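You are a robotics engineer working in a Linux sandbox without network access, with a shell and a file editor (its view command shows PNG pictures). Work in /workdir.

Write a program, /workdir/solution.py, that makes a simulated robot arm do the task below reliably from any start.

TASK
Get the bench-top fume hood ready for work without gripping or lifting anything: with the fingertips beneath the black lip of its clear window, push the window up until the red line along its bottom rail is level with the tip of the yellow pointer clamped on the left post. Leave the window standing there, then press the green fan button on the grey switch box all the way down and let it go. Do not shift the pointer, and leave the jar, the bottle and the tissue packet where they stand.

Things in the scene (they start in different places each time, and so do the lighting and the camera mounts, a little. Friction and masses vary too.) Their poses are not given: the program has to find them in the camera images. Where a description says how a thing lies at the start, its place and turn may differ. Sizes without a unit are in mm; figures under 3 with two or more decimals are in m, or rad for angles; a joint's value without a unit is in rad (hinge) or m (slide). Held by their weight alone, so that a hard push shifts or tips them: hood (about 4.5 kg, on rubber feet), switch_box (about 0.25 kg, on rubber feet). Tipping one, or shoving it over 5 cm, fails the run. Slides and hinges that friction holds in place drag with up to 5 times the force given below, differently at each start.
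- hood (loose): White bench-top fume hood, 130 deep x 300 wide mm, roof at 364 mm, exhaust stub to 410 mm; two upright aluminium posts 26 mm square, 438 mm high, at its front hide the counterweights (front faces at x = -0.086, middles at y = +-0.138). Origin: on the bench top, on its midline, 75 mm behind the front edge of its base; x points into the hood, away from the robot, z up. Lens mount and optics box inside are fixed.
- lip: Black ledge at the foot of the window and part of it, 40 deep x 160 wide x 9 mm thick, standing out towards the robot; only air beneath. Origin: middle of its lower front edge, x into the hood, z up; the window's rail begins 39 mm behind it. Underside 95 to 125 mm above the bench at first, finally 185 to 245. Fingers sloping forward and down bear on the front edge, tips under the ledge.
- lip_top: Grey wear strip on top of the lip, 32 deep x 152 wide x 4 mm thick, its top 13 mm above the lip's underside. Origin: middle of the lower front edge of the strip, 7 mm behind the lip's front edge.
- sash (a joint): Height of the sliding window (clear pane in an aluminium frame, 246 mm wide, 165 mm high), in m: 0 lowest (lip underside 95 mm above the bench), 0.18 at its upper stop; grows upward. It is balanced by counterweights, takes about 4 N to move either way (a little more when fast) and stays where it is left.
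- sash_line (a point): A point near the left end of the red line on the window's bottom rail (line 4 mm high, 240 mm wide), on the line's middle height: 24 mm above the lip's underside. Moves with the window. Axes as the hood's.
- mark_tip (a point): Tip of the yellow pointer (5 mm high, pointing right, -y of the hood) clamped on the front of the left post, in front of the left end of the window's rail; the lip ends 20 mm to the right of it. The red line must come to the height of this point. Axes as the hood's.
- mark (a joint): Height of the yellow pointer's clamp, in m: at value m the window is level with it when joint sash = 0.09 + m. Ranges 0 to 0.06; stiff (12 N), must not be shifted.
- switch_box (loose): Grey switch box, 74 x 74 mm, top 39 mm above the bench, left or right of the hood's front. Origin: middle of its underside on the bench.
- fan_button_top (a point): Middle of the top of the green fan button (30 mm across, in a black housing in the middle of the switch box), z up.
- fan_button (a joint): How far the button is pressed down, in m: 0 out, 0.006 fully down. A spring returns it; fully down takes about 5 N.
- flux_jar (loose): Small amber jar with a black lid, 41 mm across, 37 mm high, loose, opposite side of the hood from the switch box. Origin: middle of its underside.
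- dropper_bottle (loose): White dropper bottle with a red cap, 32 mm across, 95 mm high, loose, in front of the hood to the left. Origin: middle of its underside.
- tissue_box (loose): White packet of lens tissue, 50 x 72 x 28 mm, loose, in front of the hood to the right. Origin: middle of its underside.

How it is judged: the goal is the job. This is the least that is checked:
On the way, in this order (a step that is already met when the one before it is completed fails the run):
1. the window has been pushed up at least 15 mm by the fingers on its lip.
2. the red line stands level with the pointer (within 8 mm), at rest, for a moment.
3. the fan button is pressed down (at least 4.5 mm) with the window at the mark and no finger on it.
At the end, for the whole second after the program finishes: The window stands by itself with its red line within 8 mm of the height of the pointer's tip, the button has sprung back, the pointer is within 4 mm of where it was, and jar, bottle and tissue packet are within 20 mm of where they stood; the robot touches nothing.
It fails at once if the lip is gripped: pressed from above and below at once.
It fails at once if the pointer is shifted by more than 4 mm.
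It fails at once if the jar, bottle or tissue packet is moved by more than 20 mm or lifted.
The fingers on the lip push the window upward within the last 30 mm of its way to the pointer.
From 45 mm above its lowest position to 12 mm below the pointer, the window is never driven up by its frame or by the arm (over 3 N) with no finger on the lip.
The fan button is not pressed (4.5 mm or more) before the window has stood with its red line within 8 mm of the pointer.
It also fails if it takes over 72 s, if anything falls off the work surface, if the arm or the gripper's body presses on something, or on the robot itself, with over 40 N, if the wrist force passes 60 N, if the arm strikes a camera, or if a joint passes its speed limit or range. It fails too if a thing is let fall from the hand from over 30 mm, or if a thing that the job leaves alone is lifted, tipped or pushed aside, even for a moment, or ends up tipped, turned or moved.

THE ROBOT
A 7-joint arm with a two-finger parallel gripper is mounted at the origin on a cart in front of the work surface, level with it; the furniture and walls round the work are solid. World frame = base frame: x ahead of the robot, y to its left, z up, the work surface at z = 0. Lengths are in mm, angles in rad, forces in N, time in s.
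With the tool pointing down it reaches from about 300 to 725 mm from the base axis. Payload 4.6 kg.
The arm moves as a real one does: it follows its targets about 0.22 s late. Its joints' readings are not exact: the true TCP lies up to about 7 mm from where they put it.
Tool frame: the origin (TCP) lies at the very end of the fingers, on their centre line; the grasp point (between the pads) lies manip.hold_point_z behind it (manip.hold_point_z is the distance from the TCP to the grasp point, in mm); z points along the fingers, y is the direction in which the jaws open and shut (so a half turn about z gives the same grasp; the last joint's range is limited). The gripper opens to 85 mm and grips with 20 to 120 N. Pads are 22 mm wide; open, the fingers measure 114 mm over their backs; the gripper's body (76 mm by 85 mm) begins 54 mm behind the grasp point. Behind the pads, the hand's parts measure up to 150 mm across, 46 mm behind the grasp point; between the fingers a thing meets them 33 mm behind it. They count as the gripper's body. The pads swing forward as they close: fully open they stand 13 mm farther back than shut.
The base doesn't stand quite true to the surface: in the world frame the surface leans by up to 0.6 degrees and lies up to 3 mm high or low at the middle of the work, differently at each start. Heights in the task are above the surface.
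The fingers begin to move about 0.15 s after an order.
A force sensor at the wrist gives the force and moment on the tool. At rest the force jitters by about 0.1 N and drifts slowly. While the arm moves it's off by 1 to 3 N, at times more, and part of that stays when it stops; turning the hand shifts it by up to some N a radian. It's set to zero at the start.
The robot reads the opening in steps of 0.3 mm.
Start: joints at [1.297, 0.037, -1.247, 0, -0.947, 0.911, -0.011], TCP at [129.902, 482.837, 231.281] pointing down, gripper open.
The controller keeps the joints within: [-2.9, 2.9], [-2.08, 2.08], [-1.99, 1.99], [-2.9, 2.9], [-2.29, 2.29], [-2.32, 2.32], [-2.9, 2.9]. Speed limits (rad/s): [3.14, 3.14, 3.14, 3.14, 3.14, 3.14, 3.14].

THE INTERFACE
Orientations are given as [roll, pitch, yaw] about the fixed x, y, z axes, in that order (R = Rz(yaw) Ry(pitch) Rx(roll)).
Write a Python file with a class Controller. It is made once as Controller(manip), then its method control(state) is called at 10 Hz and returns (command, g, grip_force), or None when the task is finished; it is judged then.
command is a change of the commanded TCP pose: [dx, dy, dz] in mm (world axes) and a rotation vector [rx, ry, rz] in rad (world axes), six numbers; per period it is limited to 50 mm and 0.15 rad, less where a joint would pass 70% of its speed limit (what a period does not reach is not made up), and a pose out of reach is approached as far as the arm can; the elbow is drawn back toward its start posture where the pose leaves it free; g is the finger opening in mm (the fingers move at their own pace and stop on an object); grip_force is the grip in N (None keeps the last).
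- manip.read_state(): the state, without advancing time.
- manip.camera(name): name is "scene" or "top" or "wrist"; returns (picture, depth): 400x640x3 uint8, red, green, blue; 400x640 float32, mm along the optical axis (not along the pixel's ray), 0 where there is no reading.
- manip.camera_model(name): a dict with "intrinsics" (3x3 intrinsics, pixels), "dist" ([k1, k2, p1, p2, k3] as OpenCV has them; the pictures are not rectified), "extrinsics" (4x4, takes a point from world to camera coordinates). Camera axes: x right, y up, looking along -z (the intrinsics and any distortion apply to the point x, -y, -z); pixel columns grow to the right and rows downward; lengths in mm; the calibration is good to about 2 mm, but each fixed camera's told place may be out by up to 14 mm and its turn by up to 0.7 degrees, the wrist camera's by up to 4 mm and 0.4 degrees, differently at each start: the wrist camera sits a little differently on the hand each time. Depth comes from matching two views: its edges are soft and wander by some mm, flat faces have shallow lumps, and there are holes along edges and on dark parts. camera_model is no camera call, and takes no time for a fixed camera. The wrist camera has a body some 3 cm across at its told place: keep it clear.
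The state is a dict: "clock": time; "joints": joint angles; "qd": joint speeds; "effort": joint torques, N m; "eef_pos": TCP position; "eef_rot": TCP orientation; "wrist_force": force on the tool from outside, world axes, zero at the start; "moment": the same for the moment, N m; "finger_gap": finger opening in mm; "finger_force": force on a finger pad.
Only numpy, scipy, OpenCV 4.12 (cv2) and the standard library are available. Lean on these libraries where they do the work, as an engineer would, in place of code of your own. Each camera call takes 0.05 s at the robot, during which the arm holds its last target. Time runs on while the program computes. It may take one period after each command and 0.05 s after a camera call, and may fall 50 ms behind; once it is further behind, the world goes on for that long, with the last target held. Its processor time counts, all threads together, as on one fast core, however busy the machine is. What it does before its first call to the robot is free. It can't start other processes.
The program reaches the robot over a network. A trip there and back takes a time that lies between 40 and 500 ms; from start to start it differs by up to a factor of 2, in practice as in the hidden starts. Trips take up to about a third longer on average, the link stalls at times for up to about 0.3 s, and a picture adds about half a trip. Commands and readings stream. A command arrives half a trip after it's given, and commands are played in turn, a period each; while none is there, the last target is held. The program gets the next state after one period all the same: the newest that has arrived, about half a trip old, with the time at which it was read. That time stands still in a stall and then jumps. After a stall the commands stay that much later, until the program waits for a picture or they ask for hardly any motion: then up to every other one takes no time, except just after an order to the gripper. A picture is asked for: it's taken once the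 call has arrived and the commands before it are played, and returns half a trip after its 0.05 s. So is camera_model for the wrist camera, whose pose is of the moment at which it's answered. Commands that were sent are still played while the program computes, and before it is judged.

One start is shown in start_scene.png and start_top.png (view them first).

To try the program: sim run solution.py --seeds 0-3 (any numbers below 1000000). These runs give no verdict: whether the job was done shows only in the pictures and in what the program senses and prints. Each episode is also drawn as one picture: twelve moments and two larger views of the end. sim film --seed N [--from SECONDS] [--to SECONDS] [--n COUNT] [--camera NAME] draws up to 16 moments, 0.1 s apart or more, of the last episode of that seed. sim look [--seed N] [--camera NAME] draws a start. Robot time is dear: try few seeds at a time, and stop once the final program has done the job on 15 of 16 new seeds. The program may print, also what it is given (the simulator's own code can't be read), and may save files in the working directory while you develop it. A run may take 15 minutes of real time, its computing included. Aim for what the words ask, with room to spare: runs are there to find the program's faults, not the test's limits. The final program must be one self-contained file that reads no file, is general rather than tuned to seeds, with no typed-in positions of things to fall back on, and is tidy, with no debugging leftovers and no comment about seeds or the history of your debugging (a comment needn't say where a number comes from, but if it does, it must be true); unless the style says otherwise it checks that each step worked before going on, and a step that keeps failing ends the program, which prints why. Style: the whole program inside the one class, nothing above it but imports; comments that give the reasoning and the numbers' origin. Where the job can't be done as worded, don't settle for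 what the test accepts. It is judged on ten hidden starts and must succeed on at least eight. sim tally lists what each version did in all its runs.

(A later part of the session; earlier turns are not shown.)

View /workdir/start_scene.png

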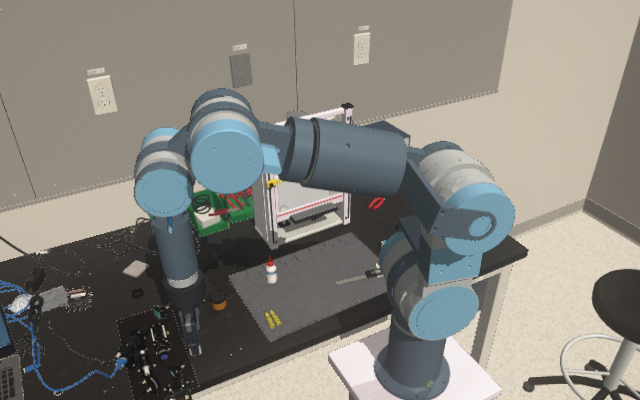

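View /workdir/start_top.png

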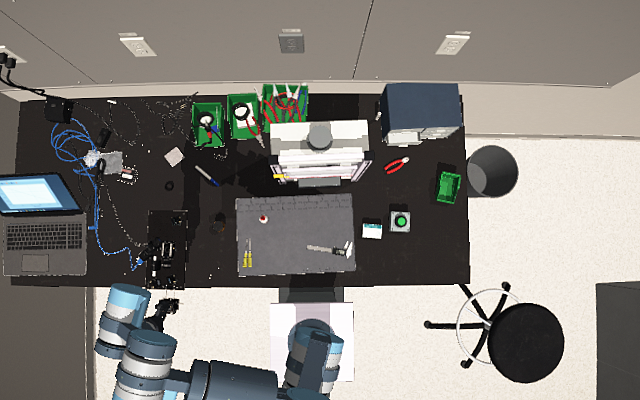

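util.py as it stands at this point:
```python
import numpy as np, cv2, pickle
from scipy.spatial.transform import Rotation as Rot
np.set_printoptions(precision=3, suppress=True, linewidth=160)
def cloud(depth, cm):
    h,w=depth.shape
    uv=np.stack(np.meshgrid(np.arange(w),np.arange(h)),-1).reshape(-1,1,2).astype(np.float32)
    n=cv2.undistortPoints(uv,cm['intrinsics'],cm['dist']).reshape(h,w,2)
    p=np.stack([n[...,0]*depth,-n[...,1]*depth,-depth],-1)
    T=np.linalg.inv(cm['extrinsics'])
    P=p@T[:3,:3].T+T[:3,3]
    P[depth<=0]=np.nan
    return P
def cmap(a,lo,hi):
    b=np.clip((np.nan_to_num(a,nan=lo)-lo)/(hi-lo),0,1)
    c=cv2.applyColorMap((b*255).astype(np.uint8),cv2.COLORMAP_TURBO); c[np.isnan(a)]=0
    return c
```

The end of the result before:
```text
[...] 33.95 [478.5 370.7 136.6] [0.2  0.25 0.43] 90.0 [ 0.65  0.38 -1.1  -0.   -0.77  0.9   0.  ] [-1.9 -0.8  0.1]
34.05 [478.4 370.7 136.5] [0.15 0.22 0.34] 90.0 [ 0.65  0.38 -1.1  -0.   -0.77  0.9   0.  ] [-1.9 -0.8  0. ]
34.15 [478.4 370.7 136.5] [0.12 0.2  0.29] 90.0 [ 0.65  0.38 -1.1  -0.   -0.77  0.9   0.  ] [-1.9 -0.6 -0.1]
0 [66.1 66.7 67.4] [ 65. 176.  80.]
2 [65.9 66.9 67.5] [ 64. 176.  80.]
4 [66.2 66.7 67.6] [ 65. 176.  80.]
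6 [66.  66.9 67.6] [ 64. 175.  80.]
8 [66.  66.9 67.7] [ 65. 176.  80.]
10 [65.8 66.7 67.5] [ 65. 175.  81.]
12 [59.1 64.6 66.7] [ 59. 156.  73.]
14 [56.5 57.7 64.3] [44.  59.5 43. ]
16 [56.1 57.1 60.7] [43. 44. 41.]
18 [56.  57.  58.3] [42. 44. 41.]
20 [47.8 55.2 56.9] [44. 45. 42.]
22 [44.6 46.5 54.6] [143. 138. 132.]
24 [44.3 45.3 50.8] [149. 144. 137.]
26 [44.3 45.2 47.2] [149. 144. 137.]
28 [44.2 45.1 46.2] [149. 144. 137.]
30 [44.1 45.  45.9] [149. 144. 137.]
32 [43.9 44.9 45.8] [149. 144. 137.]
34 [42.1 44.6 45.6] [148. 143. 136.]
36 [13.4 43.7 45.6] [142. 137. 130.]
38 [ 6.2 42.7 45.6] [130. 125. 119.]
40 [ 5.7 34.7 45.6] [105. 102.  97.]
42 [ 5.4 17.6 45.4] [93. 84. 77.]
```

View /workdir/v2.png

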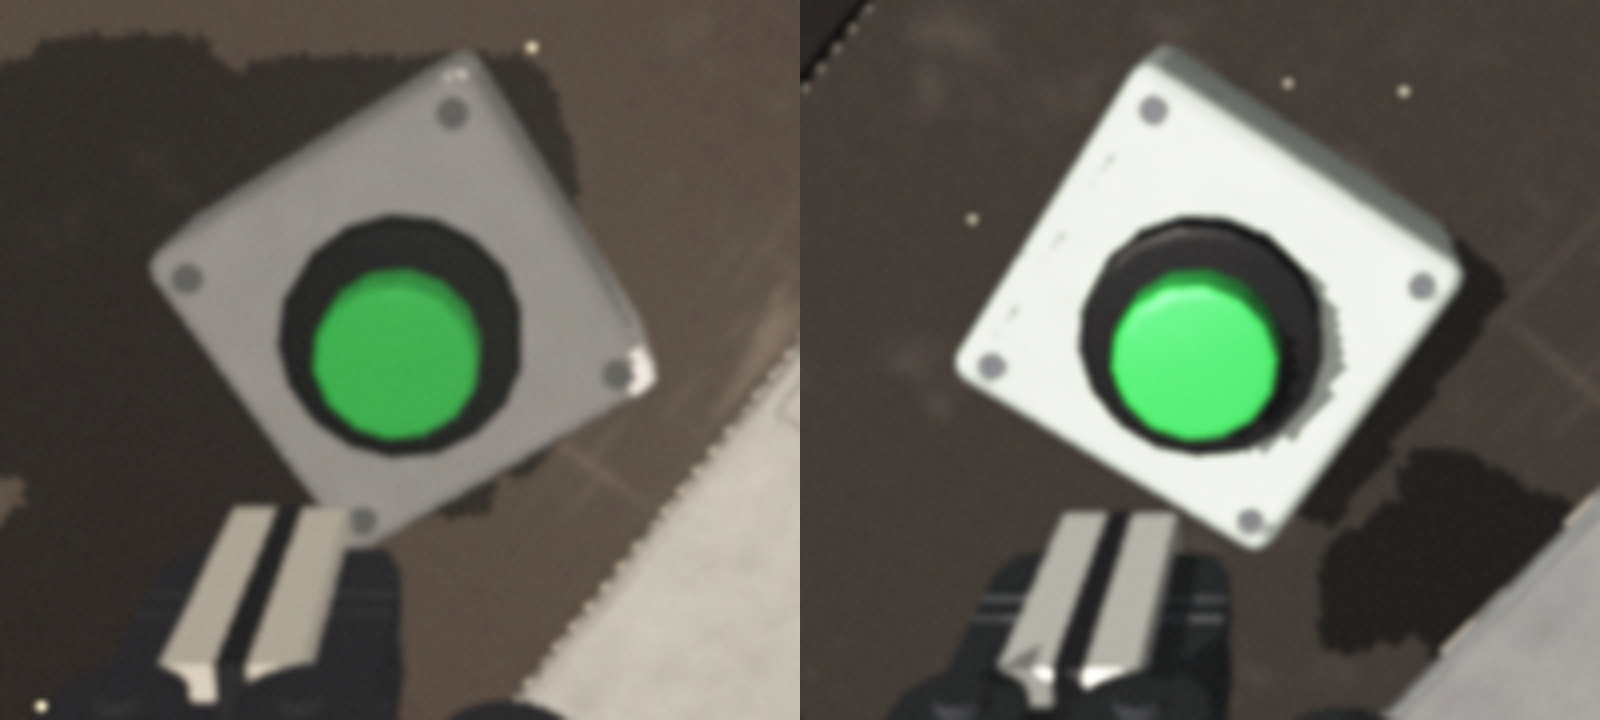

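```bash
cd /workdir; cat > solution.py <<'E'
import cv2
import numpy as np
from scipy.spatial.transform import Rotation


class Controller:
    """Push the fume hood's window up to the pointer, then press the fan button.

    The top camera finds hood and button roughly. Whatever is touched is then measured with
    the wrist camera, which moves with the hand, so the error of the joint readings largely
    cancels. The job is a generator that yields one command per period; a step that fails
    raises RuntimeError with the reason.

    A pose is [azimuth, radius, height, slope]: the TCP in cylinder coordinates about the base
    axis, and the fingers' angle below the horizontal. The hand always lies in the arm's own
    vertical plane, camera outward, because the folded arm can only turn it out of that plane
    by large swings of base and forearm. Lengths are in mm, forces in N.
    """

    # From the task description.
    PERIOD = 0.1
    HOOD_WIDTH = 300.0
    ROOF_HEIGHT = 364.0
    LIP_START_HEIGHT = 110.0                   # middle of 95..125, only to aim the first look
    LIP_TO_LINE = np.array([39.0, 0.0, 24.0])  # lip's lower front edge to red line, hood axes
    LINE_LENGTH = 240.0
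    TIP_INSET = 20.0                           # the tip is at y = 100, the line ends at 120
    BUTTON_DIAMETER = 30.0
    PAD_HALF_WIDTH = 11.0

    # Sizes the description leaves out, measured with the wrist camera.
    OUTLINE_TO_LIP = 104.0   # the lip's edge, in front of the middle of the hood's outline
    POINTER_STANDOFF = 15.0  # the needle, in front of the red line (compared over several views)
    BUTTON_HEIGHT = 60.0     # the button's top above the bench

    # The arm's sizes, fitted to its joint and TCP readings.
    SHOULDER_HEIGHT = 295.0
    HAND_LENGTH = 368.0      # last pitch joint to TCP
    ARM_OFFSET = 5.6         # the TCP lies this far left of the plane through the base axis

    # Limits on the slope, worked out from those sizes.
    MIN_SLOPE = 33.0         # degrees; about what the next limit allows at the lip's distance
    WRIST_REACH = 280.0      # wrist to shoulder; leaves the wrist joints about 0.4 rad of range
    AXIS_CROSSING = 620.0    # the arm is singular if the tool axis meets the base axis near z = 565

    # Pushing the window.
    PUSH_OFFSET = 30.0       # left of the lip's middle, so that the pointer stays in the picture
    OVERLAP = 27.0           # fingertip to lip's edge at first touch; the pads are 37 long
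    DRAW_BACK = 0.06         # overlap given up per mm of rise: at most 9 mm, so 18 mm remain
    CLEARANCE = 13.0         # under the lip going in and out; the camera may be 4 mm + 0.4 deg off
    STOP_SHORT = 12.0        # the first stroke ends this far below the pointer
    LEVEL = 5.0              # the task's 8 mm, less 3 for the error of measuring

    # Pressing the button.
    BOTTOM_FORCE = 10.0      # twice the spring's 5 N: only the end stop pushes back so hard
    PRESS_LEAD = 1.2         # the arm gives about 15 N/mm (measured), so about 18 N at the most

    def __init__(self, manip):
        self.manip = manip
        self.state = None
        self.pose = None   # the pose last commanded
        self.sent = None   # the same as (position, rotation)
        self.rays = {}     # per camera, each pixel's ray in camera axes
        self.job = self._job()

    def control(self, state):
        self.state = state
        command = next(self.job, None)
        # The fingers stay shut throughout: they are one pusher and cannot grip the lip.
        return None if command is None else (command, 0.0, 40.0)

    # ------------------------------------------------------------------ the job

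    def _job(self):
        self._adopt_measured_pose()
        try:
            lip, button = self._insist("the top camera does not show hood and button", self._survey)
            yield from self._raise_window(lip)
            yield from self._work_button(button)
            print("Done.")
        except RuntimeError as reason:
            print(f"Stopped: {reason}.")

    def _raise_window(self, rough_lip):
        """Push until a look from a distance, with the window standing free, shows it level."""
        # From here the picture holds line and pointer at any height they can have.
        azimuth, radius, height = self._cylindrical(rough_lip)
        lookout = self._sloping_pose(azimuth, radius - 85.0, height + 145.0)
        for pushes in range(4):
            yield from self._go(lookout)
            window = self._insist("the wrist camera does not show red line and pointer",
                                  self._see_window, rough_lip, True)
            if abs(window["gap"]) <= self.LEVEL:
                print(f"The red line stands {-window['gap']:+.1f} mm from the pointer.")
                return
            if window["gap"] < 0.0 or pushes == 3:
                raise RuntimeError(f"the red line stays {-window['gap']:+.1f} mm from the pointer")
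            yield from self._push(window)

    def _push(self, window):
        """Slip the fingertips under the lip, raise it to the pointer and come out again."""
        edge = np.array(self._cylindrical(window["lip"] + self.PUSH_OFFSET * window["left"]))

        # Sloping fingers wedge the hood backwards, and it stands only by its weight. Drawing
        # them back a little as they rise keeps them slipping on the edge in the direction in
        # which their friction cancels that thrust.
        def under_lip(rise, out=0.0):
            return self._finger_pose(edge + [0.0, 0.0, rise], self.OVERLAP - self.DRAW_BACK * rise - out)

        # Drawn 45 mm out along their own axis, the tips are clear in front of the lip.
        yield from self._go(under_lip(-self.CLEARANCE, out=45.0))
        yield from self._go(under_lip(-self.CLEARANCE), speed=40.0)

        # The fingers cannot pull the window down again, so it is brought up from below: one
        # long stroke, then short ones by the gap that the camera shows. The force limit
        # allows for a window that drags with 5 x 4 N.
        rise = window["gap"] - self.STOP_SHORT
        yield from self._move(under_lip(rise), speed=30.0, force_limit=30.0)
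        for _ in range(4):
            yield from self._settle()
            seen = self._see_window(window["lip"], False)
            gap = seen["gap"] if seen else window["gap"] - rise
            if gap < 1.0:
                break
            rise += min(gap, 2 * self.STOP_SHORT)
            yield from self._move(under_lip(rise), speed=15.0, force_limit=30.0)

        yield from self._move(under_lip(rise - self.CLEARANCE, out=3.0), speed=30.0)
        yield from self._move(under_lip(rise - self.CLEARANCE, out=45.0), speed=80.0)

    def _work_button(self, rough_button):
        """Press the button to its stop, let it go and see that it has come up again."""
        # Swing round first and reach out afterwards: upright, the hand carries its camera
        # 76 mm farther out, towards the hood's posts.
        azimuth, radius, height = self._cylindrical(rough_button)
        yield from self._move([azimuth, self.pose[1], self.pose[2], np.radians(65.0)])
        hover = [azimuth, radius, height + 80.0, np.pi / 2]
        yield from self._go(hover)
        unseen = "the wrist camera does not show the button"
        button = self._insist(unseen, self._see_button, rough_button)
        for _ in range(2):
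            travel = yield from self._press(button)
            yield from self._move(self.pose + [0.0, 0.0, 20.0, 0.0], speed=60.0)
            yield from self._go(hover, speed=100.0)
            after = self._insist(unseen, self._see_button, button)
            if after[2] < button[2] - 3.0:  # half its travel
                raise RuntimeError("the button has not sprung back")
            if travel >= 4.5:  # what the task counts as pressed
                print(f"The button went down {travel:.1f} mm to its stop and sprang back.")
                return
            button = after
        raise RuntimeError("the button was not felt to go all the way down")

    def _press(self, button):
        """Creep down to the button's stop; return the travel felt against its spring, or 0."""
        azimuth, radius, top = self._cylindrical(button)
        yield from self._go([azimuth, radius, top + 7.0, np.pi / 2], speed=80.0)
        zero = self.state["wrist_force"][2]
        free_height = self.state["eef_pos"][2]
        for _ in range(200):
            height, force = self.state["eef_pos"][2], self.state["wrist_force"][2] - zero
            if force > self.BOTTOM_FORCE:
                return free_height - height
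            if force < 1.0:  # the spring's preload was measured at about 1.5 N
                free_height = height
            # The target never leads the last reading by more than PRESS_LEAD, which bounds the
            # force however late the readings are. 14 mm down, something has been missed.
            target = max(self.pose[2] - 0.4, height - self.PRESS_LEAD, top - 14.0)
            yield self._command([azimuth, radius, min(target, self.pose[2]), np.pi / 2])
        return 0.0

    # ------------------------------------------------------------------ vision

    @staticmethod
    def _insist(complaint, look, *arguments):
        """Depth holes and noise differ from picture to picture, so a look gets three tries."""
        for _ in range(3):
            result = look(*arguments)
            if result is not None:
                return result
        raise RuntimeError(complaint)

    def _view(self, name):
        """Picture, world point per pixel (NaN without depth), camera position, ray per pixel."""
        picture, depth = self.manip.camera(name)
        model = self.manip.camera_model(name)
        if name not in self.rays:
            pixels = np.indices(depth.shape, np.float32)[::-1].reshape(2, -1).T
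            flat = cv2.undistortPoints(pixels[:, None].copy(), model["intrinsics"], model["dist"])
            flat = flat.reshape(*depth.shape, 2)
            self.rays[name] = np.dstack([flat[..., 0], -flat[..., 1], -np.ones_like(depth)])
        placement = np.linalg.inv(model["extrinsics"])
        eye, rays = placement[:3, 3], self.rays[name] @ placement[:3, :3].T
        points = eye + rays * np.where(depth > 0, depth, np.nan)[..., None]
        return picture.astype(np.float32), points, eye, rays

    @staticmethod
    def _blobs(mask, smallest):
        """The connected parts of a mask that have at least `smallest` pixels, largest first."""
        count, labels, stats, _ = cv2.connectedComponentsWithStats(mask.astype(np.uint8))
        areas = stats[:, cv2.CC_STAT_AREA]
        order = sorted(range(1, count), key=lambda label: -areas[label])
        return [labels == label for label in order if areas[label] >= smallest]

    @staticmethod
    def _outshines(strong, weak, ratio):
        """A colour test by ratio, which holds in shade too; 20 levels keep dark noise out."""
        return (strong > ratio * weak) & (strong > weak + 20.0)

    def _green(self, picture):
        return self._outshines(picture[..., 1], np.maximum(picture[..., 0], picture[..., 2]), 1.3)

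    def _survey(self):
        """Rough positions of lip and button from the top camera, or None."""
        picture, points, eye, rays = self._view("top")
        # The work area: ahead of the parked arm, and a hood's depth beyond the arm's reach.
        # Most of it is bare bench, whose apparent height is this camera's error.
        x, y, z = np.moveaxis(points, 2, 0)
        area = (x > 300.0) & (x < 855.0) & (np.abs(y) < 600.0)
        bench = np.median(z[area])
        heights = np.where(area, z - bench, 0.0)
        lip = self._find_hood(points, heights)
        button = self._find_switch(self._green(picture), heights, eye - [0.0, 0.0, bench], rays)
        return None if lip is None or button is None else (lip, button)

    def _find_hood(self, points, heights):
        """The hood is the 300 mm wide rectangle at roof height; return its lip's middle."""
        tall = heights > self.ROOF_HEIGHT - 25.0
        joined = cv2.morphologyEx(tall.astype(np.uint8), cv2.MORPH_CLOSE, np.ones((5, 5), np.uint8))
        for blob in self._blobs(joined, 1000):  # the roof covers over 4000 pixels
            corners = cv2.boxPoints(cv2.minAreaRect(points[blob & tall][:, :2].astype(np.float32)))
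            side, front = sorted(np.diff(corners[:3], axis=0), key=np.linalg.norm)
            if abs(np.linalg.norm(front) - self.HOOD_WIDTH) < 50.0:
                inward = side / np.linalg.norm(side) * np.sign(side[0])
                return np.append(corners.mean(axis=0) - self.OUTLINE_TO_LIP * inward, self.LIP_START_HEIGHT)
        return None

    def _find_switch(self, green, heights, eye, rays):
        """The button is a lone green disc on a raised box; the green bins are neither."""
        # It is only 8 pixels across, so its rays are cut at its known height, not at its depth.
        plan = eye[:2] + rays[..., :2] * (self.BUTTON_HEIGHT - eye[2]) / rays[..., 2:]
        for blob in self._blobs(green, 20):
            centre, radius = cv2.minEnclosingCircle(plan[blob].astype(np.float32))
            if abs(2 * radius - self.BUTTON_DIAMETER) > 10.0:
                continue
            distance = np.linalg.norm(plan - centre, axis=2)
            alone = green[(distance > 22.0) & (distance < 45.0)].mean() < 0.05
            if alone and 20.0 < np.percentile(heights[distance < 30.0], 75) < 80.0:  # box: 39 high
                return np.append(centre, self.BUTTON_HEIGHT)
        return None

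    def _see_window(self, near, whole):
        """The lip's middle, the hood's y axis and the pointer's height above the line, or None.

        The black lip gives poor depth, so it is placed from the red line. Its middle is right
        only if all of the line is in view, which `whole` demands.
        """
        picture, points, eye, rays = self._view("wrist")
        red, green, blue = np.moveaxis(picture, 2, 0)

        # The line is at least 119 mm up, above the bottle's cap and the red tools on the bench.
        line = points[self._outshines(red, np.maximum(green, blue), 1.5) & (points[..., 2] > 105.0)]
        line = line[np.linalg.norm((line - near)[:, :2], axis=1) < 170.0]
        if len(line) < 200:  # it gives some 600 pixels at its farthest
            return None
        line = line[np.abs(line[:, 2] - np.percentile(line[:, 2], 50, method="nearest")) < 8.0]
        fit = cv2.fitLine(line.astype(np.float32), cv2.DIST_HUBER, 0, 0.01, 0.001).ravel().astype(float)
        left, origin = fit[:3] * np.sign(fit[1]), fit[3:]
        inward = np.cross(left, [0.0, 0.0, 1.0])
        inward /= np.linalg.norm(inward)
        axes = np.column_stack([inward, left, np.cross(inward, left)])
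        local = (line - origin) @ axes
        ends = np.percentile(local[np.hypot(local[:, 0], local[:, 2]) < 6.0, 1], [0.2, 99.8])
        if np.ptp(ends) < self.LINE_LENGTH * (0.9 if whole else 0.5):
            return None

        # Seen from above, the needle's standoff looks like a difference in height, and it is
        # too thin for good depth. So its rays are cut with the plane in which it stands.
        yellow = self._outshines(np.minimum(red, green), blue, 1.6) & (green > 0.55 * red)
        camera = (eye - origin) @ axes
        for blob in self._blobs(yellow, 60):
            directions = rays[blob] @ axes
            hits = camera + directions * (-self.POINTER_STANDOFF - camera[0]) / directions[:, :1]
            tip = hits[np.argmax(np.nonzero(blob)[1])]  # the rightmost pixel
            if abs(ends[1] - tip[1] - self.TIP_INSET) < 18.0 and tip[2] > -30.0:
                # The last 10 mm of the needle, without the clamp's side that shows above it.
                needle = hits[(hits[:, 1] < tip[1] + 10.0) & (np.abs(hits[:, 2] - tip[2]) < 8.0)]
                return {"lip": origin + ends.mean() * left - axes @ self.LIP_TO_LINE,
                        "left": left,
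                        "gap": np.percentile(needle[:, 2], [2, 98]).mean()}
        return None

    def _see_button(self, near):
        """The middle of the button's top from the wrist camera, or None."""
        picture, points, _, _ = self._view("wrist")
        close = np.linalg.norm(points - near, axis=2) < 70.0
        for blob in self._blobs(self._green(picture) & close, 300):  # it covers some 1300 pixels
            spot = points[blob]
            height = np.median(spot[:, 2])
            face = spot[np.abs(spot[:, 2] - height) < 3.0]  # without its side wall
            centre, radius = cv2.minEnclosingCircle(face[:, :2].astype(np.float32))
            if abs(2 * radius - self.BUTTON_DIAMETER) < 8.0:
                return np.append(centre, height)
        return None

    # ------------------------------------------------------------------ motion

    @staticmethod
    def _cylindrical(point):
        return np.arctan2(point[1], point[0]), np.hypot(point[0], point[1]), point[2]

    def _sloping_pose(self, azimuth, radius, height):
        """The pose at this place with the flattest fingers that the arm can hold with ease."""
        slopes = np.radians(np.arange(self.MIN_SLOPE, 90.0, 0.05))
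        reach = np.hypot(radius - self.HAND_LENGTH * np.cos(slopes),
                         height + self.HAND_LENGTH * np.sin(slopes) - self.SHOULDER_HEIGHT)
        usable = (reach >= self.WRIST_REACH) & (height + radius * np.tan(slopes) >= self.AXIS_CROSSING)
        return np.array([azimuth, radius, height, slopes[np.argmax(usable)]])

    def _finger_pose(self, edge, overlap):
        """The pose in which the pads' upper side meets `edge`, `overlap` behind the tips."""
        azimuth, radius, height = edge
        pose = self._sloping_pose(*edge)
        for _ in range(3):  # place and slope depend on each other, but only weakly
            cos, sin = np.cos(pose[3]), np.sin(pose[3])
            pose = self._sloping_pose(azimuth, radius + overlap * cos - self.PAD_HALF_WIDTH * sin,
                                      height - overlap * sin - self.PAD_HALF_WIDTH * cos)
        return pose

    def _adopt_measured_pose(self):
        """With the arm at rest and free, its reading is the commanded pose."""
        position, angles = np.array(self.state["eef_pos"]), self.state["eef_rot"]
        self.sent = position, Rotation.from_euler("xyz", angles)
        self.pose = np.append(self._cylindrical(position), np.pi / 2 + angles[1])

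    def _command(self, pose):
        """The command that takes the target from the last pose to this one."""
        azimuth, radius, height, slope = pose
        position = np.array([radius * np.cos(azimuth), radius * np.sin(azimuth), height])
        rotation = Rotation.from_euler("xyz", [np.pi, slope - np.pi / 2, azimuth - self.ARM_OFFSET / radius])
        change = np.append(position - self.sent[0], (rotation * self.sent[1].inv()).as_rotvec())
        self.pose, self.sent = np.array(pose), (position, rotation)
        return change

    def _move(self, goal, speed=250.0, force_limit=20.0):
        """Move with half-second ramps; go back and give up if the force grows by `force_limit`.

        250 mm/s and 0.35 rad/s keep the joints at about half their speed limits.
        """
        start, way = self.pose, np.asarray(goal) - self.pose
        duration = max(np.linalg.norm(way[:3] * [start[1], 1.0, 1.0]) / speed, abs(way[3]) / 0.35)
        count = np.arange(1, np.ceil(duration / self.PERIOD) + 5)
        pace = np.minimum(np.minimum(count, count[::-1]), 5)
        ceiling = np.linalg.norm(self.state["wrist_force"]) + force_limit
        for share in np.cumsum(pace) / pace.sum():
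            if np.linalg.norm(self.state["wrist_force"]) > ceiling:
                yield from self._move(start, speed, np.inf)
                raise RuntimeError("the hand met more resistance than it should")
            yield self._command(start + share * way)

    def _miss(self):
        return np.linalg.norm(self.state["eef_pos"] - self.sent[0])

    def _settle(self):
        """Wait until fresh readings show the TCP at rest.

        Rest away from the target counts only after 1.2 s, the most that link and arm can lag.
        """
        for periods in range(25):
            before = self.state
            yield np.zeros(6)
            fresh = self.state["clock"] > before["clock"] + self.PERIOD / 2
            still = np.linalg.norm(self.state["eef_pos"] - before["eef_pos"]) < 0.1
            if fresh and still and (self._miss() < 0.8 or periods >= 12):
                return

    def _go(self, goal, speed=250.0):
        """Move in free space and check the arrival: the controller drops what it cannot reach."""
        for _ in range(3):
            yield from self._move(goal, speed)
            yield from self._settle()
            if self._miss() < 1.5:
                return
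            self._adopt_measured_pose()
        raise RuntimeError("the arm does not reach its target")
E
cat > off.py <<'E'
from util import *
import sys,glob
from solution import Controller
class M:
    def camera(s,n): return s.p[1],s.p[2]
    def camera_model(s,n): return s.p[3]
for f in sys.argv[1:]:
    log,pics=pickle.load(open(f,'rb')); c=Controller(M()); c.manip.p=pics[0]; lip,b=c._survey(); print(f,lip,b)
    for p in pics[1:]:
        c.manip.p=p
        if abs(p[4]['eef_rot'][1])<0.05: print('  button',c._see_button(b))
        else:
            w=c._see_window(lip,False); print('  ',w and (w['lip'].round(1),round(np.degrees(np.arctan2(-w['left'][0],w['left'][1])),1),round(w['gap'],1), 'ptr',round(w['lip'][2]+24+w['gap'],1)))
E
python3 off.py data/r_*; cat solution.py wrap.txt > dev.py; sim run dev.py --seeds 6-9
```

```text
data/r_223311844.pkl [577.09  -24.503 110.   ] [452.574 354.301  60.   ]
   (array([572.3, -22.7, 127.9]), np.float64(-10.5), np.float64(119.2), 'ptr', np.float64(271.1))
   (array([570.7, -22.6, 229.9]), np.float64(-10.4), np.float64(17.3), 'ptr', np.float64(271.1))
   (array([570.6, -23.1, 249.1]), np.float64(-10.5), np.float64(0.3), 'ptr', np.float64(273.4))
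   (array([570.6, -23.5, 253.9]), np.float64(-10.5), np.float64(-4.1), 'ptr', np.float64(273.7))
   (array([570.4, -22.6, 254.3]), np.float64(-10.5), np.float64(-6.3), 'ptr', np.float64(272.1))
data/r_223430392.pkl [584.276  44.962 110.   ] [469.204 386.712  60.   ]
   (array([591.6,  32.8, 110.8]), np.float64(10.7), np.float64(105.1), 'ptr', np.float64(239.8))
   (array([591.8,  30.1, 202.8]), np.float64(10.7), np.float64(12.7), 'ptr', np.float64(239.5))
   (array([591.2,  33.4, 215.5]), np.float64(10.7), np.float64(0.1), 'ptr', np.float64(239.6))
   (array([590.8,  33.3, 216.1]), np.float64(10.7), np.float64(0.2), 'ptr', np.float64(240.4))
  button [479.803 371.708  66.183]
  button [479.772 371.188  66.29 ]
data/r_223430933.pkl [573.551  48.813 110.   ] [442.275 389.188  60.   ]
   (array([565. ,  42.2, 118.2]), np.float64(-9.4), np.float64(113.7), 'ptr', np.float64(255.9))
   (array([564.3,  49.6, 218.3]), np.float64(-9.3), np.float64(15.9), 'ptr', np.float64(258.2))
   (array([564.3,  50.1, 234.1]), np.float64(-9.3), np.float64(-0.2), 'ptr', np.float64(257.9))
   (array([562.8,  42.6, 234.7]), np.float64(-9.3), np.float64(-1.2), 'ptr', np.float64(257.5))
  button [432.159 388.193  66.168]
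  button [432.46  388.529  66.385]
seed 6: ran (38.21 s, 0.07 s of it while the program computed)
  peaks (forces smoothed over 0.04 s; joint_speed as a share of its limit): {'wrist_N': 16.71, 'joint_speed': 0.38}
  printed:
    The red line stands -0.0 mm from the pointer.
    The button went down 6.3 mm to its stop and sprang back.
    Done.
    data/r_223612839.pkl
seed 7: ran (36.67 s, 0.07 s of it while the program computed)
  peaks (forces smoothed over 0.04 s; joint_speed as a share of its limit): {'wrist_N': 14.87, 'joint_speed': 0.4}
  printed:
    The red line stands +1.3 mm from the pointer.
    The button went down 6.4 mm to its stop and sprang back.
    Done.
    data/r_223612355.pkl
seed 8: ran (35.03 s, 0.07 s of it while the program computed)
  peaks (forces smoothed over 0.04 s; joint_speed as a share of its limit): {'wrist_N': 15.2, 'joint_speed': 0.4}
  printed:
    The red line stands +0.2 mm from the pointer.
    The button went down 6.4 mm to its stop and sprang back.
    Done.
    data/r_223611512.pkl
seed 9: ran (36.28 s, 0.07 s of it while the program computed)
  peaks (forces smoothed over 0.04 s; joint_speed as a share of its limit): {'wrist_N': 16.14, 'joint_speed': 0.42}
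  printed:
    The red line stands -0.3 mm from the pointer.
    The button went down 6.3 mm to its stop and sprang back.
    Done.
    data/r_223612662.pkl
seed 6 drawn, picture: /workdir/pics/film_10_6.png
seed 7 drawn, picture: /workdir/pics/film_10_7.png
seed 8 drawn, picture: /workdir/pics/film_10_8.png
seed 9 drawn, picture: /workdir/pics/film_10_9.png
4 run
```

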